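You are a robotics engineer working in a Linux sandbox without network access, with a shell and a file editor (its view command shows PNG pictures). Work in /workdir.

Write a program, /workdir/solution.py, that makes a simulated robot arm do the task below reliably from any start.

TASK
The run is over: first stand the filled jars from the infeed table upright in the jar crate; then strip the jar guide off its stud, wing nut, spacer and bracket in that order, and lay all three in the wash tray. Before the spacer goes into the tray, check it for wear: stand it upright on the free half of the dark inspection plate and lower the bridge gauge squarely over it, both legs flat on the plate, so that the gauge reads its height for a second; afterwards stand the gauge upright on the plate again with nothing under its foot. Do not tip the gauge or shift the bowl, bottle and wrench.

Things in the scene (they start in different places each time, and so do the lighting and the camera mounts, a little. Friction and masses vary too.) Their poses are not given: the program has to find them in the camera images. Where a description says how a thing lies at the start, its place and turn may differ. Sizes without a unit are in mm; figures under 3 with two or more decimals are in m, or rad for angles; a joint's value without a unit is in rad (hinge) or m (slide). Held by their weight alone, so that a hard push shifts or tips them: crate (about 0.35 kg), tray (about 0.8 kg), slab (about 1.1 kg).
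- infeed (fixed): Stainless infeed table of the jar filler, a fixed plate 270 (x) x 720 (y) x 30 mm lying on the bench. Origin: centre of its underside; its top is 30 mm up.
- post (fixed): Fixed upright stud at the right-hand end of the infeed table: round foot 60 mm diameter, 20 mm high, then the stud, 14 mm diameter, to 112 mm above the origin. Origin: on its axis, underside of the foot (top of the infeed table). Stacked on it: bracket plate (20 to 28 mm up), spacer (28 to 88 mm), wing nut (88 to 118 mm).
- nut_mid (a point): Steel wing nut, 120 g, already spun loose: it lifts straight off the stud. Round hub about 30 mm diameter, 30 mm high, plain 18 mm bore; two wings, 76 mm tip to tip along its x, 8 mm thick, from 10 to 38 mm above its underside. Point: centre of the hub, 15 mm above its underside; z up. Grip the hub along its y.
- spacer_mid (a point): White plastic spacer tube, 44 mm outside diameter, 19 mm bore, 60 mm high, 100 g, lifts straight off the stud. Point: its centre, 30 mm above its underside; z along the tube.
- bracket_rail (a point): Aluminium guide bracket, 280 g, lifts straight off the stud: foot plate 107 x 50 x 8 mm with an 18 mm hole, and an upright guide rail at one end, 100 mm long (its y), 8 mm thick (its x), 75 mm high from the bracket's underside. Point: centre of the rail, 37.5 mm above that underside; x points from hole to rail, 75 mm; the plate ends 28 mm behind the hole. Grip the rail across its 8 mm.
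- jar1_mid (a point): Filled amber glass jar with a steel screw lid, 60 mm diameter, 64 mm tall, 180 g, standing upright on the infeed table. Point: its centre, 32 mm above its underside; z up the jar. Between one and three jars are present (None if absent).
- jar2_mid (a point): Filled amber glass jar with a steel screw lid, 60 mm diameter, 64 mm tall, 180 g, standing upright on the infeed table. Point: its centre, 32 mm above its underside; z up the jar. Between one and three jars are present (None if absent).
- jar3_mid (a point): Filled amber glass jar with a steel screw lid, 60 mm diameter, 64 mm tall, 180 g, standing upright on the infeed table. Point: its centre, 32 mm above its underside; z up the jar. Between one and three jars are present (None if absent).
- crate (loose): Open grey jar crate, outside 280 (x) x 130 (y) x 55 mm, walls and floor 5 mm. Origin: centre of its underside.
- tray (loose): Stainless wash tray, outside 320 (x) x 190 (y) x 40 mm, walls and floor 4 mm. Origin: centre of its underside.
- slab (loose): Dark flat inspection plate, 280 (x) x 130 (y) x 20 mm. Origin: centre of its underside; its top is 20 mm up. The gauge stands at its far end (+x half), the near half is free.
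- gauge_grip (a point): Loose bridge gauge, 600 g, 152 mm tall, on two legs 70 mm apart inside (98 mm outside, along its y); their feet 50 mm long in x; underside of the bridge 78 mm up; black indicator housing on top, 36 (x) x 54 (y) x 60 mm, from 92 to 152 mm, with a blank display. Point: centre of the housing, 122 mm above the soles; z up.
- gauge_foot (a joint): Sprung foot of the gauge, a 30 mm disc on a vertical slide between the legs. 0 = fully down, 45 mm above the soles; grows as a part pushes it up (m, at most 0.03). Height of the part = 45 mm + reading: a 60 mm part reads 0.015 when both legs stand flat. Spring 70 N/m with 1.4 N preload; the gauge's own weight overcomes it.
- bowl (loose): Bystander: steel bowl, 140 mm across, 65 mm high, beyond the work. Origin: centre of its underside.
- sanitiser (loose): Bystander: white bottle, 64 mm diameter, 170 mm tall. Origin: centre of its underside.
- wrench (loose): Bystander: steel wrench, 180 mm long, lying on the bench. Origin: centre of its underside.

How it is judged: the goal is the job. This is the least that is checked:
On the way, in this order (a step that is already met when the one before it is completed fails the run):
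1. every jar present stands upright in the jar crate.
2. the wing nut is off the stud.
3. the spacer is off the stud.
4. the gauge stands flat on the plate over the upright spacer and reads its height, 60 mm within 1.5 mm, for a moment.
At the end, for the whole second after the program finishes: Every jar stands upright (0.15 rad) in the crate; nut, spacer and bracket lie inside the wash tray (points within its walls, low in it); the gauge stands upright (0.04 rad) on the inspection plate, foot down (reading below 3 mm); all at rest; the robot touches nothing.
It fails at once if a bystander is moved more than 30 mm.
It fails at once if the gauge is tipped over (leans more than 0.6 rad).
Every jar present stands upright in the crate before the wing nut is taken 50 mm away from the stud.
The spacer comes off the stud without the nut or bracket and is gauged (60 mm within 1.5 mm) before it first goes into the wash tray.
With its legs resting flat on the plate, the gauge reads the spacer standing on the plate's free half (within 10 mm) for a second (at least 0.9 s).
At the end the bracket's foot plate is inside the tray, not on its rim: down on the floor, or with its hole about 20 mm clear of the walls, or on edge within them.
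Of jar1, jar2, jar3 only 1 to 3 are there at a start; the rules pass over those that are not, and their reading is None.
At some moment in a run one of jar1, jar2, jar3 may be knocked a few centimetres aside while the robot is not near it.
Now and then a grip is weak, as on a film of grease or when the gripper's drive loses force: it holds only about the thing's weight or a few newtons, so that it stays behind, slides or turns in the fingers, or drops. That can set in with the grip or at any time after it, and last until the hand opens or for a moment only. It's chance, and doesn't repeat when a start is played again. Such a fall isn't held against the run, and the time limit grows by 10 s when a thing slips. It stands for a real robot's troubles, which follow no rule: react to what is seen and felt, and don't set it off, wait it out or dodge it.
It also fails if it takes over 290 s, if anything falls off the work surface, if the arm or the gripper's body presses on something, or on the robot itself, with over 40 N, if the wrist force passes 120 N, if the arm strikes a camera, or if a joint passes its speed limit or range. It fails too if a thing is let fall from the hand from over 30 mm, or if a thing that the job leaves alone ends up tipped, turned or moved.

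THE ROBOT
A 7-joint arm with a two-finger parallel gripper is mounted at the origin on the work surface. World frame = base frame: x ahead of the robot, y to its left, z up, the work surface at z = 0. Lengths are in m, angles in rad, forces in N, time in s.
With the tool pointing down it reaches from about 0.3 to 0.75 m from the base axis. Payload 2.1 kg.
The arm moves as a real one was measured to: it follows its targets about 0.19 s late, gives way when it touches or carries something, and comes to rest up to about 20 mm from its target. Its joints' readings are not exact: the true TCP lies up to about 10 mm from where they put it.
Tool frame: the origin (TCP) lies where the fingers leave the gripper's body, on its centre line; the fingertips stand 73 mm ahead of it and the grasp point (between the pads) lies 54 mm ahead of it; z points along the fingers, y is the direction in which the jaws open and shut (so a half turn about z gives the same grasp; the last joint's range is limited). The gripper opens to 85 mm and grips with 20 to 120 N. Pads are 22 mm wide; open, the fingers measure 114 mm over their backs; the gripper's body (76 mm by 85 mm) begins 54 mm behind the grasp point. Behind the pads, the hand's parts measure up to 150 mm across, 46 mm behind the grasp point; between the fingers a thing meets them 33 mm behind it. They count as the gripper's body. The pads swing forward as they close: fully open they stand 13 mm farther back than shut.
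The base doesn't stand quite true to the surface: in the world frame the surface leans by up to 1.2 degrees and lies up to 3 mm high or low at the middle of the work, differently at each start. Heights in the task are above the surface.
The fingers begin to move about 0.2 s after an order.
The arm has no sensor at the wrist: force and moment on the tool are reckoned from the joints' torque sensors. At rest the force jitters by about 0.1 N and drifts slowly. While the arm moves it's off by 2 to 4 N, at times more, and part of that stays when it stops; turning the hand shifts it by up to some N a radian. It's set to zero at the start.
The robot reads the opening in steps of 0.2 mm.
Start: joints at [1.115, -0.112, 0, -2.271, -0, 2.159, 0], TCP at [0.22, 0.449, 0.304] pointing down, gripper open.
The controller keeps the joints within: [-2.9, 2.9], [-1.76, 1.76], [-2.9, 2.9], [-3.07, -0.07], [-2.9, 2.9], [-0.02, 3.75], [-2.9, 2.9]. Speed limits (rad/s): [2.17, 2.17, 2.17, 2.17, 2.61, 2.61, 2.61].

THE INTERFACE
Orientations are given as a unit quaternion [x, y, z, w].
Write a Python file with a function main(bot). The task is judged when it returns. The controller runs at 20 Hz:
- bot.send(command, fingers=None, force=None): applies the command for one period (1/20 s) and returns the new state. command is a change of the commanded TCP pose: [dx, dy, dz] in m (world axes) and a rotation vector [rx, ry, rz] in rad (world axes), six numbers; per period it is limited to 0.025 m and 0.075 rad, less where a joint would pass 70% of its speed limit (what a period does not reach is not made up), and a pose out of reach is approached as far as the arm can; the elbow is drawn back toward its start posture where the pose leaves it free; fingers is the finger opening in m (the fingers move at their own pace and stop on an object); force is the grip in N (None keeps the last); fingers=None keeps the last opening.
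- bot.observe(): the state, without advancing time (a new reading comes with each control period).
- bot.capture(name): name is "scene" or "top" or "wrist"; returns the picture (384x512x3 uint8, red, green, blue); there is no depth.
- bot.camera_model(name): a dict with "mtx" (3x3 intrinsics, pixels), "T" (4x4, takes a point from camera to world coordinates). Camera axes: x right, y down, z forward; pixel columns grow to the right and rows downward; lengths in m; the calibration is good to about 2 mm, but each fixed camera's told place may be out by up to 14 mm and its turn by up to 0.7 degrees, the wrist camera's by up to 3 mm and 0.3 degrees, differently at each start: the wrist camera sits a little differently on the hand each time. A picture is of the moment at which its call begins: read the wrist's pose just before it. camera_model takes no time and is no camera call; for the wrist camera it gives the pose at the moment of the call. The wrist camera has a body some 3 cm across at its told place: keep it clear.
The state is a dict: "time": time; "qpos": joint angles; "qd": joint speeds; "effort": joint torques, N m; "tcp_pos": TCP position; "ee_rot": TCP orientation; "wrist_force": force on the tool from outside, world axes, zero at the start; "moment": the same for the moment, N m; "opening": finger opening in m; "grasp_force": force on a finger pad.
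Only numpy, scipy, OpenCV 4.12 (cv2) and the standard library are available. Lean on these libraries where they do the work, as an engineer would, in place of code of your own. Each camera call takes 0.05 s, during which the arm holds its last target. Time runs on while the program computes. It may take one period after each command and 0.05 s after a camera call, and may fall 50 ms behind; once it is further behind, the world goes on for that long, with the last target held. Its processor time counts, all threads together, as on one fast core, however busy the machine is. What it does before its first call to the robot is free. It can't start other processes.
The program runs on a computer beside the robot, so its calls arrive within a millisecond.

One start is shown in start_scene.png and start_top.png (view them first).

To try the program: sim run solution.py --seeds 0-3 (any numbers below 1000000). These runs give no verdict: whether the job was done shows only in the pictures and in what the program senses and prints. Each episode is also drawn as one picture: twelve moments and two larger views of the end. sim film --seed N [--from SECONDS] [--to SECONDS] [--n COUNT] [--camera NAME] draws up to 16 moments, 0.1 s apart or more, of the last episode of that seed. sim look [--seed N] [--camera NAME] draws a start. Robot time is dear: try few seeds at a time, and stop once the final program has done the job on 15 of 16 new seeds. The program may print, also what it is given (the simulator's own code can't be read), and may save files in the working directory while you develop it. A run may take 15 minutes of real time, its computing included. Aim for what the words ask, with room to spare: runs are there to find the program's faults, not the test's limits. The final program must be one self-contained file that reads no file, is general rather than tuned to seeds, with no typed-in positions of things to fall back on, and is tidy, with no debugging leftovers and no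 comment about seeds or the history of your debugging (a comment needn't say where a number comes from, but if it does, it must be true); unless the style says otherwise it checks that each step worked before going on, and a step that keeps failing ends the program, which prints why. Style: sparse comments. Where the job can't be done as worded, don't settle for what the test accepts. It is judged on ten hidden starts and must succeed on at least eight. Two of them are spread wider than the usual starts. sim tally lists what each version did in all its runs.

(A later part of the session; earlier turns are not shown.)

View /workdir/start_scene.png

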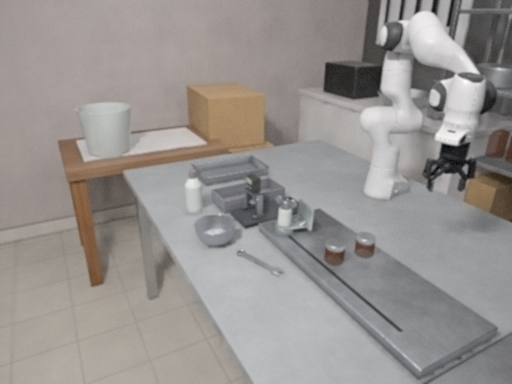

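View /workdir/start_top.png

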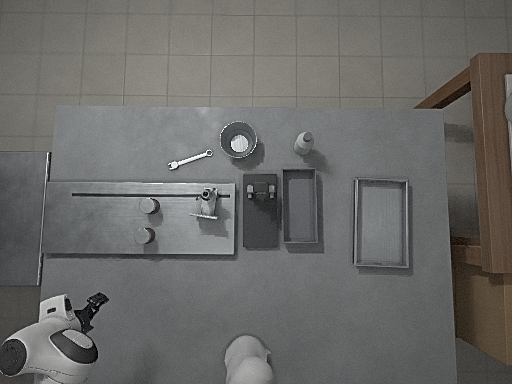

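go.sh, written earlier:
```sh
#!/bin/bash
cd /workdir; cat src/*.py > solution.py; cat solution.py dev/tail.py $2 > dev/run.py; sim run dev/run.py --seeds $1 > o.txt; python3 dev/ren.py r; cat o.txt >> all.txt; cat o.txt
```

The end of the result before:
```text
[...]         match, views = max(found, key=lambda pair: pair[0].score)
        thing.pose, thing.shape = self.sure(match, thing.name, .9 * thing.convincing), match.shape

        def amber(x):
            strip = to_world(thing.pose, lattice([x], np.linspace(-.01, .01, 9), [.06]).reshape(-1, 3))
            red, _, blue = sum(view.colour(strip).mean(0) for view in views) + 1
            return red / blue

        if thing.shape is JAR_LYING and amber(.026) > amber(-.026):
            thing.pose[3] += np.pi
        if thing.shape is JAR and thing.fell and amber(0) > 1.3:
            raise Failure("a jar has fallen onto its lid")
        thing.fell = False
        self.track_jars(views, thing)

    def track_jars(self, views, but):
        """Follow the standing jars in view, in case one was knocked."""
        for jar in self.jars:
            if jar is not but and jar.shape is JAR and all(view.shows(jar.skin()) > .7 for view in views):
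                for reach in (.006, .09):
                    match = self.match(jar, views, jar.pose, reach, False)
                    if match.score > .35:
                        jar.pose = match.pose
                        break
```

```bash
cd /workdir && sim run solution.py --seeds 104-107
cat > dev/ends.py <<'E'
import sys,glob,cv2,numpy as np,os
ims=[]
for s in sys.argv[1:]:
    im=cv2.imread(max(glob.glob(f'/workdir/pics/film_*_{s}.png'),key=os.path.getmtime))
    ims.append(np.hstack([np.vstack([im[:225,:300],im[450:675,900:]]),im[675:]]))
cv2.imwrite('/workdir/m.png',np.vstack(ims))
E
python3 dev/ends.py 104 105 106 107
```

View /workdir/m.png

```text
seed 104: ran (189.53 s, 7.58 s of it while the program computed)
  peaks (forces smoothed over 0.04 s; joint_speed as a share of its limit): {'wrist_N': 11.89, 'joint_speed': 0.48}
  printed:
    job done
seed 105: ran (169.73 s, 7.18 s of it while the program computed)
  peaks (forces smoothed over 0.04 s; joint_speed as a share of its limit): {'wrist_N': 10.6, 'joint_speed': 0.47}
  printed:
    job done
seed 106: ran (200.79 s, 7.74 s of it while the program computed)
  peaks (forces smoothed over 0.04 s; joint_speed as a share of its limit): {'wrist_N': 10.09, 'joint_speed': 0.49}
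  printed:
    the grip on the spacer has gone weak
    job done
seed 107: ran (186.19 s, 19.79 s of it while the program computed)
  peaks (forces smoothed over 0.04 s; joint_speed as a share of its limit): {'wrist_N': 14.2, 'joint_speed': 0.47}
  printed:
    searching for the spacer
    job done
seed 104 drawn, picture: /workdir/pics/film_81_104.png
seed 105 drawn, picture: /workdir/pics/film_81_105.png
seed 106 drawn, picture: /workdir/pics/film_81_106.png
seed 107 drawn, picture: /workdir/pics/film_81_107.png
4 run
```

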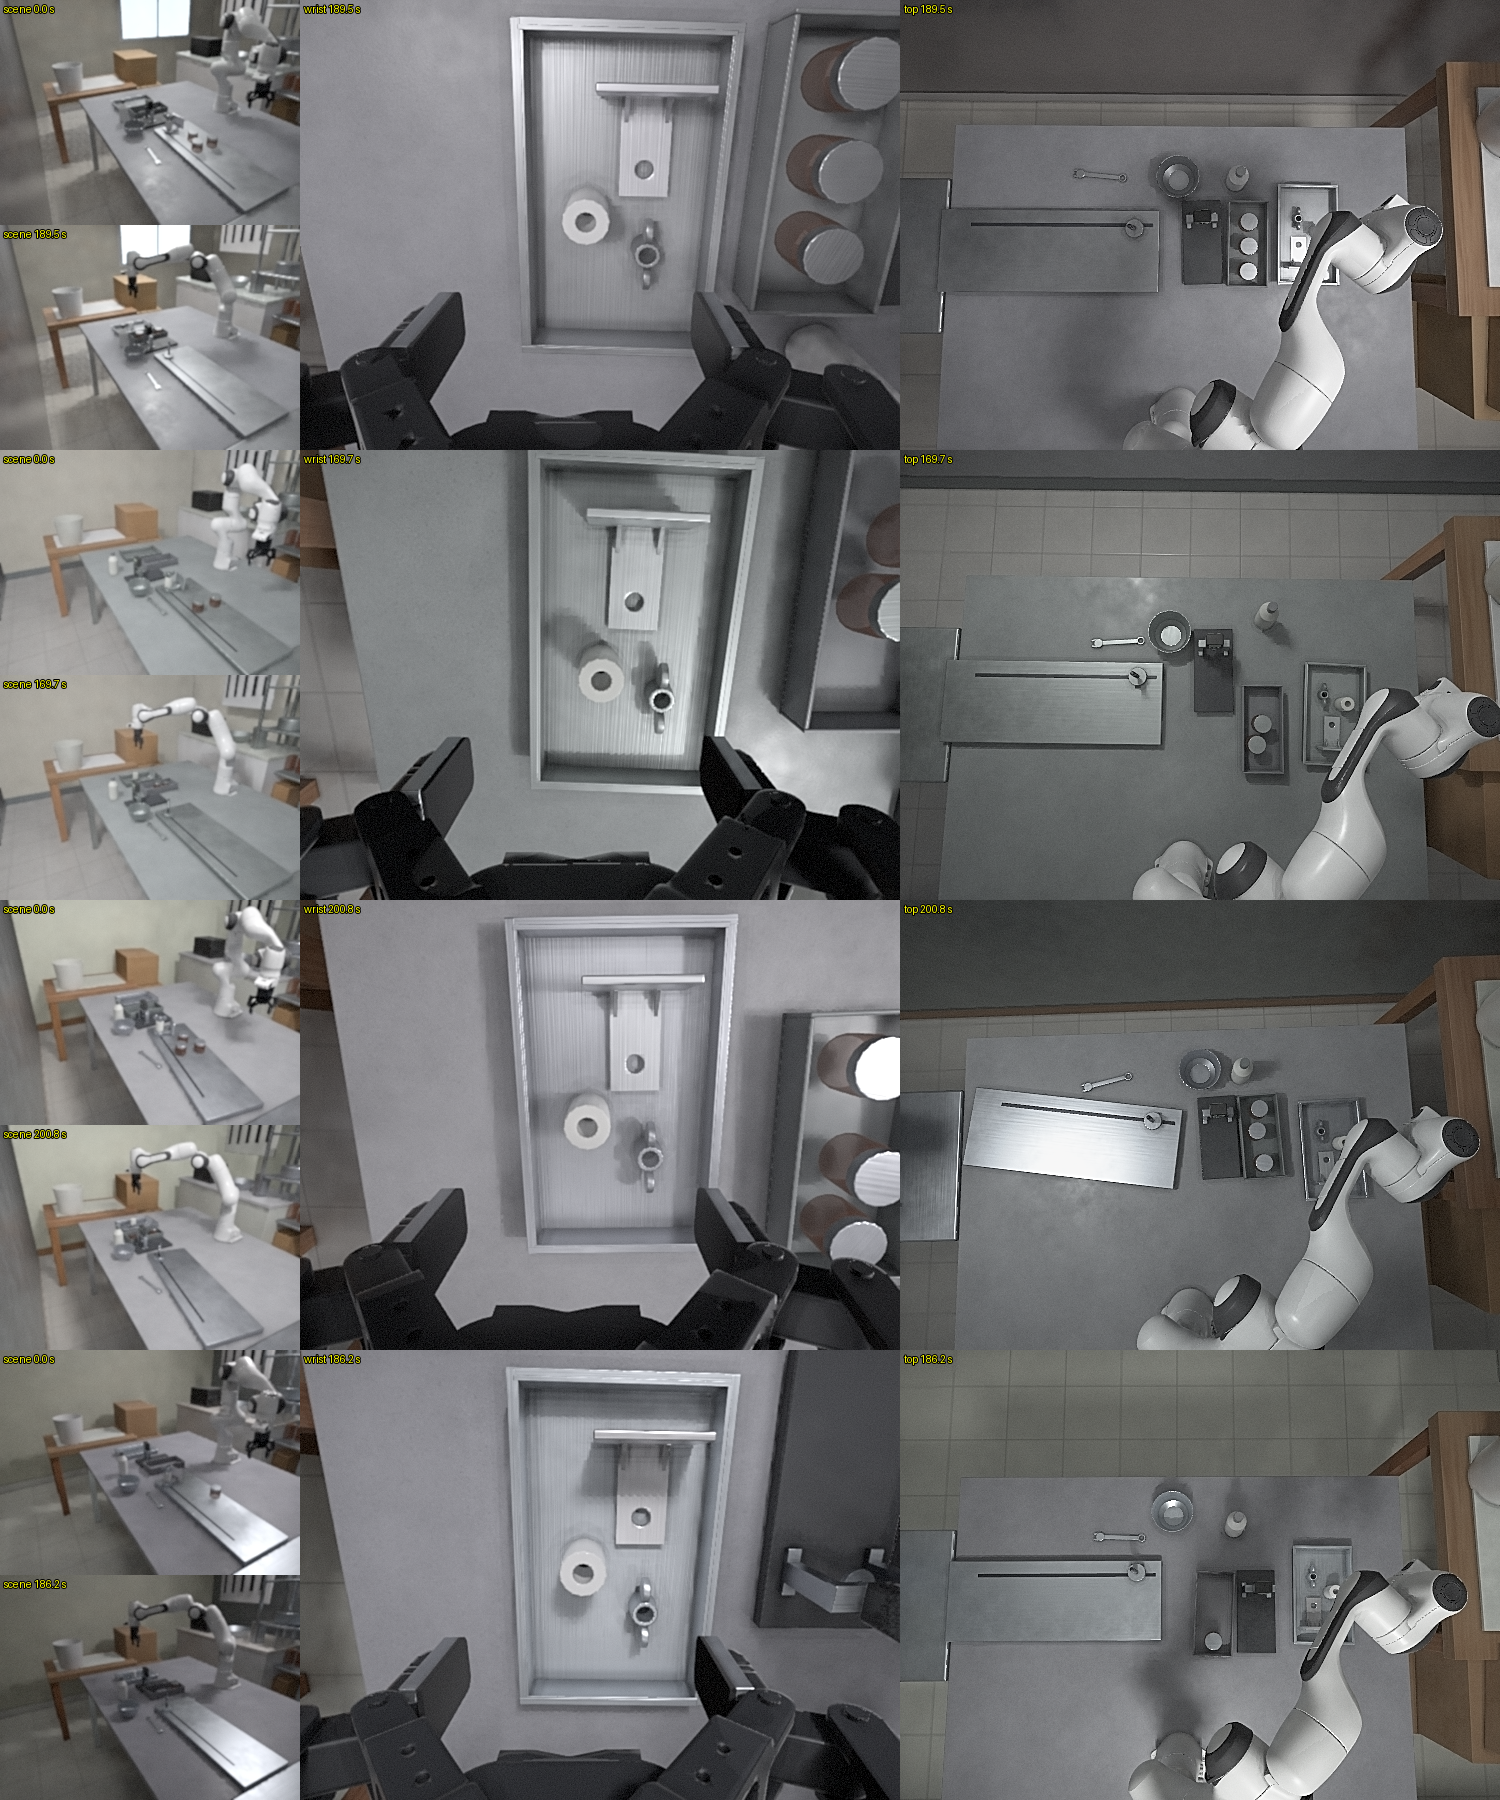

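```bash
cd /workdir && cp $(sim film --seed 107 --from 58 --to 118 --n 16 --camera wrist | sed 's/picture: //') m.png; cat go.sh dev/tail.py dev/show.py; cat -n src/b_vision.py
```

View /workdir/m.png

```text
#!/bin/bash
cd /workdir; cat src/*.py > solution.py; cat solution.py dev/tail.py $2 > dev/run.py; sim run dev/run.py --seeds $1 > o.txt; python3 dev/ren.py r; cat o.txt >> all.txt; cat o.txt

import pickle, traceback, builtins
np.set_printoptions(precision=4,suppress=True,linewidth=200)
_main=main
def main(bot):
    LOG=[];VIEWS=[];FITS=[];JOB=[]
    g=globals()
    g['print']=lambda *a:builtins.print('%6.1f'%bot.observe()['time'],*a)
    def patch(c,n,post):
        f=getattr(c,n)
        def w(self,*a,**k):
            r=f(self,*a,**k);post(self,r,*a);return r
        setattr(c,n,w)
    names={v:k for k,v in g.items() if isinstance(v,Shape)}
    names.update({v:'list(%s)[%d]'%(n,i) for n in ('LEANING','NUT_TOPPLED','BRACKET_ON_EDGE') for i,v in enumerate(g[n])});LAST=[0]
    sure=Observer.sure;Observer.sure=staticmethod(lambda m,*n:(LAST.append(m.score),sure(m,*n))[1])
    patch(Arm,'read',lambda s,r,st:hasattr(s,'error') and LOG.append(np.r_[st['time'],s.pos,s.error,st['wrist_force'],st['opening'],st['grasp_force'],st['qpos'],s.load,st['moment']]))
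    def pv(s,r,name,image,*a): s.i=len(VIEWS);VIEWS.append(dict(name=name,img=image,K=s.mtx,T=s.pose,t=bot.observe()['time']))
    patch(View,'__init__',pv)
    patch(Shape,'fit',lambda s,r,views,*a:FITS.append((names.get(s),[v.i for v in views],a[:4],r[:3])))
    patch(Job,'locate',lambda s,r,t,*a:print('loc',names.get(t.shape),'%.2f'%LAST[-1],t.pose))
    patch(Job,'seize',lambda s,r,t,gr,*a:print('  seize',t.name,'open %.1f'%(s.arm.opening*1e3),np.round((s.arm.pos-gr.hand[:3])*1e3,1),gr.hand[3:],'room %.3f'%gr.room))
    patch(Job,'set_down',lambda s,r,t,gr,*a:print('  down',t.name,np.round((s.arm.pos-gr[:3])*1e3,1),gr))
    patch(Job,'survey',lambda s,r:(JOB.append(s),print('survey',len(s.jars),'jars',*['%s %.2f'%(f[0],f[3][0]) for f in FITS if f[0]!='JAR' or f[3][0]>.28],s.plane,"stud dz %.1f"%((s.fixtures[POST][2]-s.floor(s.fixtures[POST]))*1e3))))
    if 'HOOK' in g: HOOK(bot,patch)
    try: _main(bot)
    except Exception: builtins.print(traceback.format_exc())
    finally:
        k=int(abs(VIEWS[0]['T'][:3].sum())*1e8);builtins.print('KEY',k)
        pickle.dump((VIEWS,np.array(LOG),FITS,{names[k]:v for k,v in JOB[0].fixtures.items()} if JOB else {}),open('data/t_%d.pkl'%k,'wb'))
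from lib import *
def load(s): return pickle.load(open(f'/workdir/data/r{s}.pkl','rb'))
if __name__=='__main__':
    ims=[]
    for a in sys.argv[1:]:
        s,t0,t1=a.split(':');V,L,F,X=load(s)
        for i,v in enumerate(V):
            if float(t0)<=v['t']<=float(t1):
                M=sorted([Match(*f[3],eval(f[0])) for f in F if i in f[1] and f[0]],key=lambda m:-m.score)[:1]
                im=draw(mk(v),M,1);cv2.putText(im,'%s t=%.1f %s'%(s,v['t'],['%.2f'%m.score for m in M]),(4,16),0,.5,(0,255,255));ims.append(im)
    grid(ims,min(4,len(ims)))
     1	
     2	# ---------------------------------------------------------------- vision
     3	
     4	# Where the open hand shows in the wrist picture.
     5	HAND_OUTLINE = np.array([(0, 300), (50, 290), (80, 255), (115, 238), (156, 238), (158, 305), (138, 340), (345, 340),
     6	                         (326, 300), (326, 238), (375, 238), (405, 265), (440, 298), (512, 298), (512, 384), (0, 384)])
     7	OFFSETS = np.arange(-7, 7.1, .5)
     8	FINE, COARSE = 3, 6
     9	
    10	
    11	def sample(image, pixels):
    12	    """Bilinear lookup, zero outside the picture."""
    13	    grid = np.ascontiguousarray(pixels, np.float32).reshape(-1, *pixels.shape[-2:])
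    14	    return cv2.remap(image, grid, None, cv2.INTER_LINEAR).reshape(pixels.shape[:-1] + image.shape[2:])
    15	
    16	
    17	def edge_field(image, valid):
    18	    """Strength (0 to 1) of crisp edges times (cos, sin) of twice their direction."""
    19	    def tensor(sigma):
    20	        smooth = cv2.GaussianBlur(np.sqrt(image + 10), (0, 0), sigma)
    21	        gx, gy = cv2.Scharr(smooth, -1, 1, 0) / 32, cv2.Scharr(smooth, -1, 0, 1) / 32
    22	        return [cv2.transform(p, np.full((1, 3), 1 / 3)) for p in (gx * gx, gy * gy, gx * gy)]
    23	
    24	    xx, yy, xy = tensor(.8)
    25	    crisp = np.maximum(np.sqrt(xx + yy) - np.sqrt(sum(tensor(2.5)[:2])), 0)
    26	    scale = valid * crisp / np.hypot(cv2.dilate(crisp, np.ones((5, 5))), .16) / (xx + yy + 1e-9)
    27	    field = np.dstack([(yy - xx) * scale, -2 * xy * scale])
    28	    return field - .7 * cv2.blur(field, (25, 25)) * valid[..., None]
    29	
    30	
    31	class View:
    32	    def __init__(self, name, image, mtx, pose):
    33	        self.name, self.image, self.mtx, self.pose = name, image.astype(np.float32), np.array(mtx), np.array(pose)
    34	        self.eye = self.pose[:3, 3]
    35	        self.matrix = self.mtx @ np.linalg.inv(self.pose)[:3]
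    36	        self.valid = np.pad(np.ones(np.subtract(image.shape[:2], 4), np.float32), 2)
    37	        if name == "wrist":
    38	            cv2.fillPoly(self.valid, [HAND_OUTLINE], 0)
    39	        self.field = edge_field(self.image, self.valid)
    40	        self.blurred = {step: np.dstack([cv2.GaussianBlur(self.field, (0, 0), sigma), self.valid])
    41	                        for step, sigma in ((FINE, 1.6), (COARSE, 2.6))}
    42	
    43	    def project(self, points):
    44	        points = np.asarray(points, np.float32)
    45	        return cv2.perspectiveTransform(points.reshape(-1, 1, 3), self.matrix).reshape(*points.shape[:-1], 2)
    46	
    47	    def ground(self, pixels, z):
    48	        rays = np.c_[pixels, np.ones(len(pixels))] @ np.linalg.inv(self.matrix[:, :3]).T
    49	        return self.eye + rays * (z - self.eye[2]) / rays[:, 2:]
    50	
    51	    def colour(self, points):
    52	        return sample(self.image, self.project(points))
    53	
    54	    def shows(self, points):
    55	        return sample(self.valid, self.project(points)).mean()
    56	
    57	    def expect(self, points, tangents):
    58	        """Pixels, normals, field values and weights of edges; rare directions weigh more."""
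    59	        pixels = self.project(points)
    60	        along = self.project(points + .002 * tangents) - pixels
    61	        angle = np.arctan2(along[:, 1], along[:, 0])
    62	        value = np.c_[np.cos(2 * angle), np.sin(2 * angle)]
    63	        weight = 1 / (1.2 + value @ value.mean(0))
    64	        return pixels, np.c_[-np.sin(angle), np.cos(angle)], value, weight / weight.sum()
    65	
    66	    def support(self, points, tangents, shifts, step=FINE):
    67	        """How well the picture's edges agree with the given ones, for each shift of them."""
    68	        _, _, value, weight = self.expect(points + shifts.mean(0), tangents)
    69	        pixels = self.project(points.astype(np.float32) + shifts.astype(np.float32)[:, None])
    70	        found = sample(self.blurred[step], pixels)
    71	        return np.tensordot(found[..., :2], value * weight[:, None]) / np.maximum(found[..., 2] @ weight, .9)
    72	
    73	    def across(self, points, tangents):
    74	        """Edge response at OFFSETS pixels across each given edge."""
    75	        pixels, normals, value, weight = self.expect(points, tangents)
    76	        found = sample(self.field, pixels[:, None] + OFFSETS[:, None] * normals[:, None])
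    77	        weight = weight / max(.8, sample(self.valid, pixels) @ weight)
    78	        return pixels, normals, weight, np.einsum("ijk,ik->ij", found, value)
    79	
    80	
    81	class Box:
    82	    """An axis-aligned block, in mm."""
    83	
    84	    def __init__(self, size_x, size_y, z0, z1, x=0, y=0):
    85	        self.centre = np.array([x, y, (z0 + z1) / 2]) / 1000
    86	        self.half = np.array([size_x, size_y, z1 - z0]) / 2000
    87	
    88	    def edges(self, eye, pitch):
    89	        for axis in range(3):
    90	            for a, b in ((1, 1), (1, -1), (-1, 1), (-1, -1)):
    91	                yield line(*(self.centre + self.half * np.roll([end, a, b], axis) for end in (-1, 1)), pitch)
    92	
    93	    def skin(self):
    94	        points = lattice(*(np.linspace(-1, 1, int(h / .003) + 2) for h in self.half)).reshape(-1, 3)
    95	        return self.centre + self.half * points[np.abs(points).max(1) == 1]
    96	
    97	    def span(self, points, rays):
    98	        a, b = ((self.centre + side * (self.half - 2e-4) - points) / rays for side in (-1, 1))
    99	        return np.minimum(a, b).max(1), np.maximum(a, b).min(1)
   100	
   101	
   102	class Cylinder(Box):
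   103	    """An upright cylinder, in mm, with further (diameter, z) circles drawn on it."""
   104	
   105	    def __init__(self, diameter, z0, z1, circles=(), x=0, y=0):
   106	        super().__init__(diameter, diameter, z0, z1, x, y)
   107	        self.circles = np.array([(diameter, z0), (diameter, z1), *circles]) / [2000, 1000]
   108	
   109	    def edges(self, eye, pitch):
   110	        for radius, z in self.circles:
   111	            angle = np.linspace(0, 2 * np.pi, max(16, int(2 * np.pi * radius / pitch)), endpoint=False)
   112	            radial = np.c_[np.cos(angle), np.sin(angle), 0 * angle]
   113	            yield radius * radial + [*self.centre[:2], z], radial @ turn(np.pi / 2)
   114	        side = np.cross(eye - self.centre, UP) + 1e-9
   115	        side *= self.half[0] / np.linalg.norm(side)
   116	        for middle in (self.centre + side, self.centre - side):
   117	            yield line(middle - self.half * UP, middle + self.half * UP, pitch)
   118	
   119	    def skin(self):
   120	        points = super().skin() - self.centre
   121	        points[:, :2] /= np.maximum(1, apart(points, [0, 0]) / self.half[0])[:, None]
   122	        return points + self.centre
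   123	
   124	    def span(self, points, rays):
   125	        near, far = super().span(points, rays)
   126	        p, d = (points - self.centre)[:, :2], rays[:, :2]
   127	        a, b, c = (d * d).sum(1), (p * d).sum(1), (p * p).sum(1) - (self.half[0] - 2e-4) ** 2
   128	        root = np.sqrt(np.maximum(b * b - a * c, 0))
   129	        return np.maximum(near, (-b - root) / a), np.minimum(far, (root - b) / a)
   130	
   131	
   132	def line(a, b, pitch):
   133	    length = np.linalg.norm(b - a)
   134	    n = round(length / pitch)
   135	    return a + np.outer((np.arange(n) + .5) / max(n, 1), b - a), np.tile((b - a) / length, (n, 1))
   136	
   137	
   138	Match = namedtuple("Match", "score pose tilt shape")
   139	
   140	
   141	class Shape:
   142	    """Solids that are matched against the edges in pictures."""
   143	
   144	    def __init__(self, solids, middle, pitch, rest=np.eye(3), shift=np.zeros(3)):
   145	        self.solids, self.pitch, self.rest, self.shift = solids, pitch, rest, shift
   146	        self.middle = rest @ middle / 1000 + shift
   147	        self.skin = np.vstack([solid.skin() for solid in solids]) @ rest.T + shift
   148	
   149	    def tipped(self, axes, angles, pivot, height, middle=None):
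   150	        """The shape turned about the point `pivot` up its axis, which comes to lie at `height`."""
   151	        rest = Rot.from_euler(axes, angles).as_matrix()
   152	        return Shape(self.solids, middle or 1000 * pivot * UP, self.pitch, rest, height * UP - pivot * rest[:, 2])
   153	
   154	    def edges(self, pose, view):
   155	        rot, origin = turn(pose[3]) @ self.rest, to_world(pose, self.shift)
   156	        eye = (view.eye - origin) @ rot
   157	        points, tangents = map(np.vstack, zip(*(e for s in self.solids for e in s.edges(eye, self.pitch))))
   158	        rays = eye - points + 1e-9
   159	        # Edges seen end-on are thinned out, hidden ones dropped.
   160	        across = np.linalg.norm(np.cross(rays, tangents), axis=1) / np.linalg.norm(rays, axis=1)
   161	        seen = across > np.arange(len(points)) * .618 % .9
   162	        for solid in self.solids:
   163	            near, far = solid.span(points, rays)
   164	            seen &= (far <= near) | (far < 0)
   165	        return points[seen] @ rot.T + origin, tangents[seen] @ rot.T
   166	
   167	    def refine(self, views, pose, rise, height):
   168	        """Pull the outline onto nearby edges; it may tilt a little and leave `height` by about `rise`."""
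   169	        outlines = [self.edges(pose, view) for view in views]
   170	        pivot = to_world(pose, self.middle)
   171	        prior = np.array([.05, .05, rise + 1e-5, .007, .007, .3]) ** -2 * .01
   172	        wanted = np.r_[0, 0, height - pose[2], 0, 0, 0]
   173	        x = np.zeros(6)
   174	        for sigma in (3, 3, 2.5, 2, 2, 1.5, 1.5, 1.2, 1, 1, 1):
   175	            rot = Rot.from_rotvec(x[3:]).as_matrix().T
   176	            normal, pull, score = np.diag(prior), prior * (wanted - x), 0
   177	            for view, (points, tangents) in zip(views, outlines):
   178	                lever = (points - pivot) @ rot
   179	                points = pivot + x[:3] + lever
   180	                pixels, normals, weight, response = view.across(points, tangents @ rot)
   181	                score += weight @ response[:, np.abs(OFFSETS) <= .5].max(1) / len(views)
   182	                near = np.maximum(response, 0) ** 2 * np.exp(-.5 * (OFFSETS / sigma) ** 2)
   183	                mass = near.sum(1) + 1e-9
   184	                slope = np.einsum("kij,ij->ik", view.project(points + .001 * np.eye(3)[:, None]) - pixels, normals)
   185	                slope = np.c_[slope, np.cross(lever, slope)] / .001
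   186	                weighted = slope.T * weight * mass / (mass + 1)
   187	                normal += weighted @ slope
   188	                pull += 1.3 * weighted @ (near @ OFFSETS / mass)
   189	            x += np.linalg.solve(normal, pull)
   190	        yaw = pose[3] + x[5]
   191	        return Match(score, np.r_[pivot + x[:3] - turn(yaw) @ self.middle, yaw], x[3:5], self)
   192	
   193	    def guesses(self, views, guess, reach, swing, rise, count, floor, step):
   194	        """Promising poses on a grid `step` pixels wide."""
   195	        stride = step * np.linalg.norm(views[0].eye - to_world(guess, self.middle)) / views[0].mtx[0, 0]
   196	        strides = (1.5 * stride / apart(self.skin, [0, 0]).max(), stride, stride, 4 * stride)
   197	        yaws, *axes = (np.linspace(-r, r, 2 * round(r / s) + 1) if r > s / 2 else np.zeros(1)
   198	                       for r, s in zip((swing, reach, reach, rise), strides))
   199	        shifts = lattice(*axes)
   200	        if floor:
   201	            shifts[..., 2] += floor(shifts + guess[:3]) - guess[2]
   202	        free, shifts = np.isfinite(shifts[..., 2]), np.nan_to_num(shifts)
   203	        scores = np.zeros((len(yaws), *free.shape))
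   204	        for layer, yaw in zip(scores, yaws):
   205	            for view in views:
   206	                points, tangents = self.edges(guess + [0, 0, 0, yaw], view)
   207	                skip = 1 + len(points) // 70 if step == COARSE else 1
   208	                layer += view.support(points[::skip], tangents[::skip], shifts.reshape(-1, 3), step).reshape(free.shape)
   209	        return [guess + np.r_[shifts[tuple(i[1:])], yaws[i[0]]] for i in peaks(scores * free, 3, count)]
   210	
   211	    def fit(self, views, guess, reach, swing=0, rise=.008, tries=6, floor=None):
   212	        """Search `reach` sideways, `swing` in yaw and `rise` in height; `floor` gives heights, NaN where taken."""
   213	        if reach * swing > .05:
   214	            return best(self.fit(views, start, .006, .08, rise, 2)
   215	                        for start in self.guesses(views, guess, reach, swing, rise, tries, floor, COARSE))
   216	        return best(self.refine(views, start, rise, start[2] if floor else guess[2])
   217	                    for start in self.guesses(views, guess, reach, swing, rise, tries, floor, FINE))
   218	
   219	    def scan(self, views, places, count):
   220	        """The best matches of a round shape on a grid of places."""
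   221	        middle = np.r_[places.mean((0, 1)), 0]
   222	        scores = sum(v.support(*self.edges(middle, v), places.reshape(-1, 3) - middle[:3]) for v in views)
   223	        return [self.fit(views, np.r_[places[tuple(i)], 0], .008, 0, .002, 2)
   224	                for i in peaks(scores.reshape(places.shape[:2]), 15, count)]
   225	
   226	
   227	def best(matches):
   228	    return max(matches, key=lambda match: match.score)
   229	
   230	
   231	def peaks(scores, size, count):
   232	    index = np.argwhere(scores == ndimage.maximum_filter(scores, size))
   233	    return index[np.argsort(-scores[tuple(index.T)])[:count]]
   234	
   235	
   236	def walls(size_x, size_y, z0, z1, wall):
   237	    return ([Box(size_x, wall, z0, z1, y=side * (size_y - wall) / 2) for side in (-1, 1)]
   238	            + [Box(wall, size_y, z0, z1, x=side * (size_x - wall) / 2) for side in (-1, 1)])
   239	
   240	
   241	INFEED = Shape([Box(270, 720, 0, 30)], (0, 0, 30), .012)
   242	SLAB = Shape([Box(280, 130, 0, 20)], (0, 0, 20), .008)
   243	CRATE = Shape(walls(280, 130, 5, 55, 5), (0, 0, 55), .011)
   244	TRAY = Shape(walls(320, 190, 4, 38, 4) + walls(332, 202, 37, 40, 9.5), (0, 0, 40), .014)
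   245	POST = Shape([Cylinder(60, 0, 20), Cylinder(14, 20, 112)], (0, 0, 20), .004)
   246	STACK = Shape([Cylinder(44, 28, 88), Cylinder(27, 88, 118, [(18, 118)])], (0, 0, 100), .002)
   247	JAR = Shape([Cylinder(58.5, 1, 50), Cylinder(56.5, 50, 64)], (0, 0, 50), .004)
   248	SPACER = Shape([Cylinder(44, 0, 60, [(19, 0), (19, 60)])], (0, 0, 50), .002)
   249	NUT = Shape([Cylinder(27, 0, 30, [(18, 30), (18, 0)]), Box(21, 7, 21, 34, x=27), Box(21, 7, 21, 34, x=-27)],
   250	            (0, 0, 25), .002)
   251	BRACKET = Shape([Box(99, 50, 0, 8, x=21.5), Box(8, 100, 0, 75, x=75), Cylinder(18, 7, 8)], (75, 0, 60), .004)
   252	GAUGE = Shape([Box(33, 52, 92, 151), Box(24, 97, 78, 92), Cylinder(30, 45, 49)]
   253	              + [Box(length, 14, z0, z1, y=y) for y in (-42, 42) for length, z0, z1 in ((50, 0, 10), (22, 10, 78))],
   254	              (0, 0, 130), .004)
   255	JAR_LYING = JAR.tipped("y", np.pi / 2, .032, .03)
   256	SPACER_LYING = SPACER.tipped("y", np.pi / 2, .03, .022)
   257	NUT_TOPPLED = [Shape([Box(25, 30, 2, 25), Cylinder(25, 12, 18, x=26, y=9), Cylinder(25, 12, 18, x=-26, y=9)],
   258	                     (0, 0, 15), .002), NUT.tipped("x", 2.5, .015, .021)]
   259	BRACKET_ON_RAIL = BRACKET.tipped("y", np.pi / 2, .004, .079)
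   260	BRACKET_ON_EDGE = [BRACKET.tipped("xy", (side * np.pi / 2, -.24), .0375, .031, (75, 0, 37.5)) for side in (-1, 1)]
   261	JAR_PROPPED, SPACER_PROPPED = (
   262	    [shape.tipped("y", lean, half, half * np.cos(lean) + radius * np.sin(lean)) for lean in (.4, .6, .8, 1, 1.25)]
   263	    for shape, half, radius in ((JAR, .032, .03), (SPACER, .03, .022)))
   264	TOPPLED = {JAR: [JAR_LYING, *JAR_PROPPED], SPACER: [SPACER_LYING, *SPACER_PROPPED], NUT: NUT_TOPPLED,
   265	           BRACKET: [BRACKET_ON_RAIL, *BRACKET_ON_EDGE], GAUGE: []}
   266	# Freed of nut and spacer, the bracket tips over the edge of the stud's foot.
   267	LEANING = [BRACKET.tipped("y", lean, .004, .03 * np.tan(lean) + .004, (75, 0, 60)) for lean in np.arange(0, .5, .07)]
   268	
   269	
   270	def rectangles(view, size_x, size_y, z, count):
   271	    """The best places for a level rectangle at height z anywhere in front of the robot."""
   272	    cell = .004
   273	    plane = lattice(np.arange(.1, 1, cell), np.arange(-.9, .9, cell), [z])[:, :, 0]
   274	    field = cv2.GaussianBlur(edge_field(view.colour(plane), np.ones(plane.shape[:2], np.float32)), (0, 0), .8)
   275	    corners = np.array([(1, 1, 0), (1, -1, 0), (-1, -1, 0), (-1, 1, 0)]) * [size_x, size_y, 0] / (2 * cell)
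   276	    yaws, scores = np.arange(-.6, .6, .012 / max(size_x, size_y)), []
   277	    for yaw in yaws:
   278	        ends = np.round(corners @ turn(yaw).T)[:, 1::-1].astype(int)
   279	        ends += ends.max(0)
   280	        kernel = np.zeros(ends.max(0)[::-1] + 1, np.float32)
   281	        for i in range(4):
   282	            cv2.line(kernel, ends[i - 1].tolist(), ends[i].tolist(), (-1) ** (i + 1))
   283	        scores.append(cv2.filter2D(field[..., 0] * np.float32(np.cos(2 * yaw))
   284	                                   - field[..., 1] * np.float32(np.sin(2 * yaw)), -1, kernel, borderType=0))
   285	    return [np.r_[plane[i, j, :2], 0, yaws[k]] for k, i, j in peaks(np.array(scores), (9, 7, 7), count)]
   286
```

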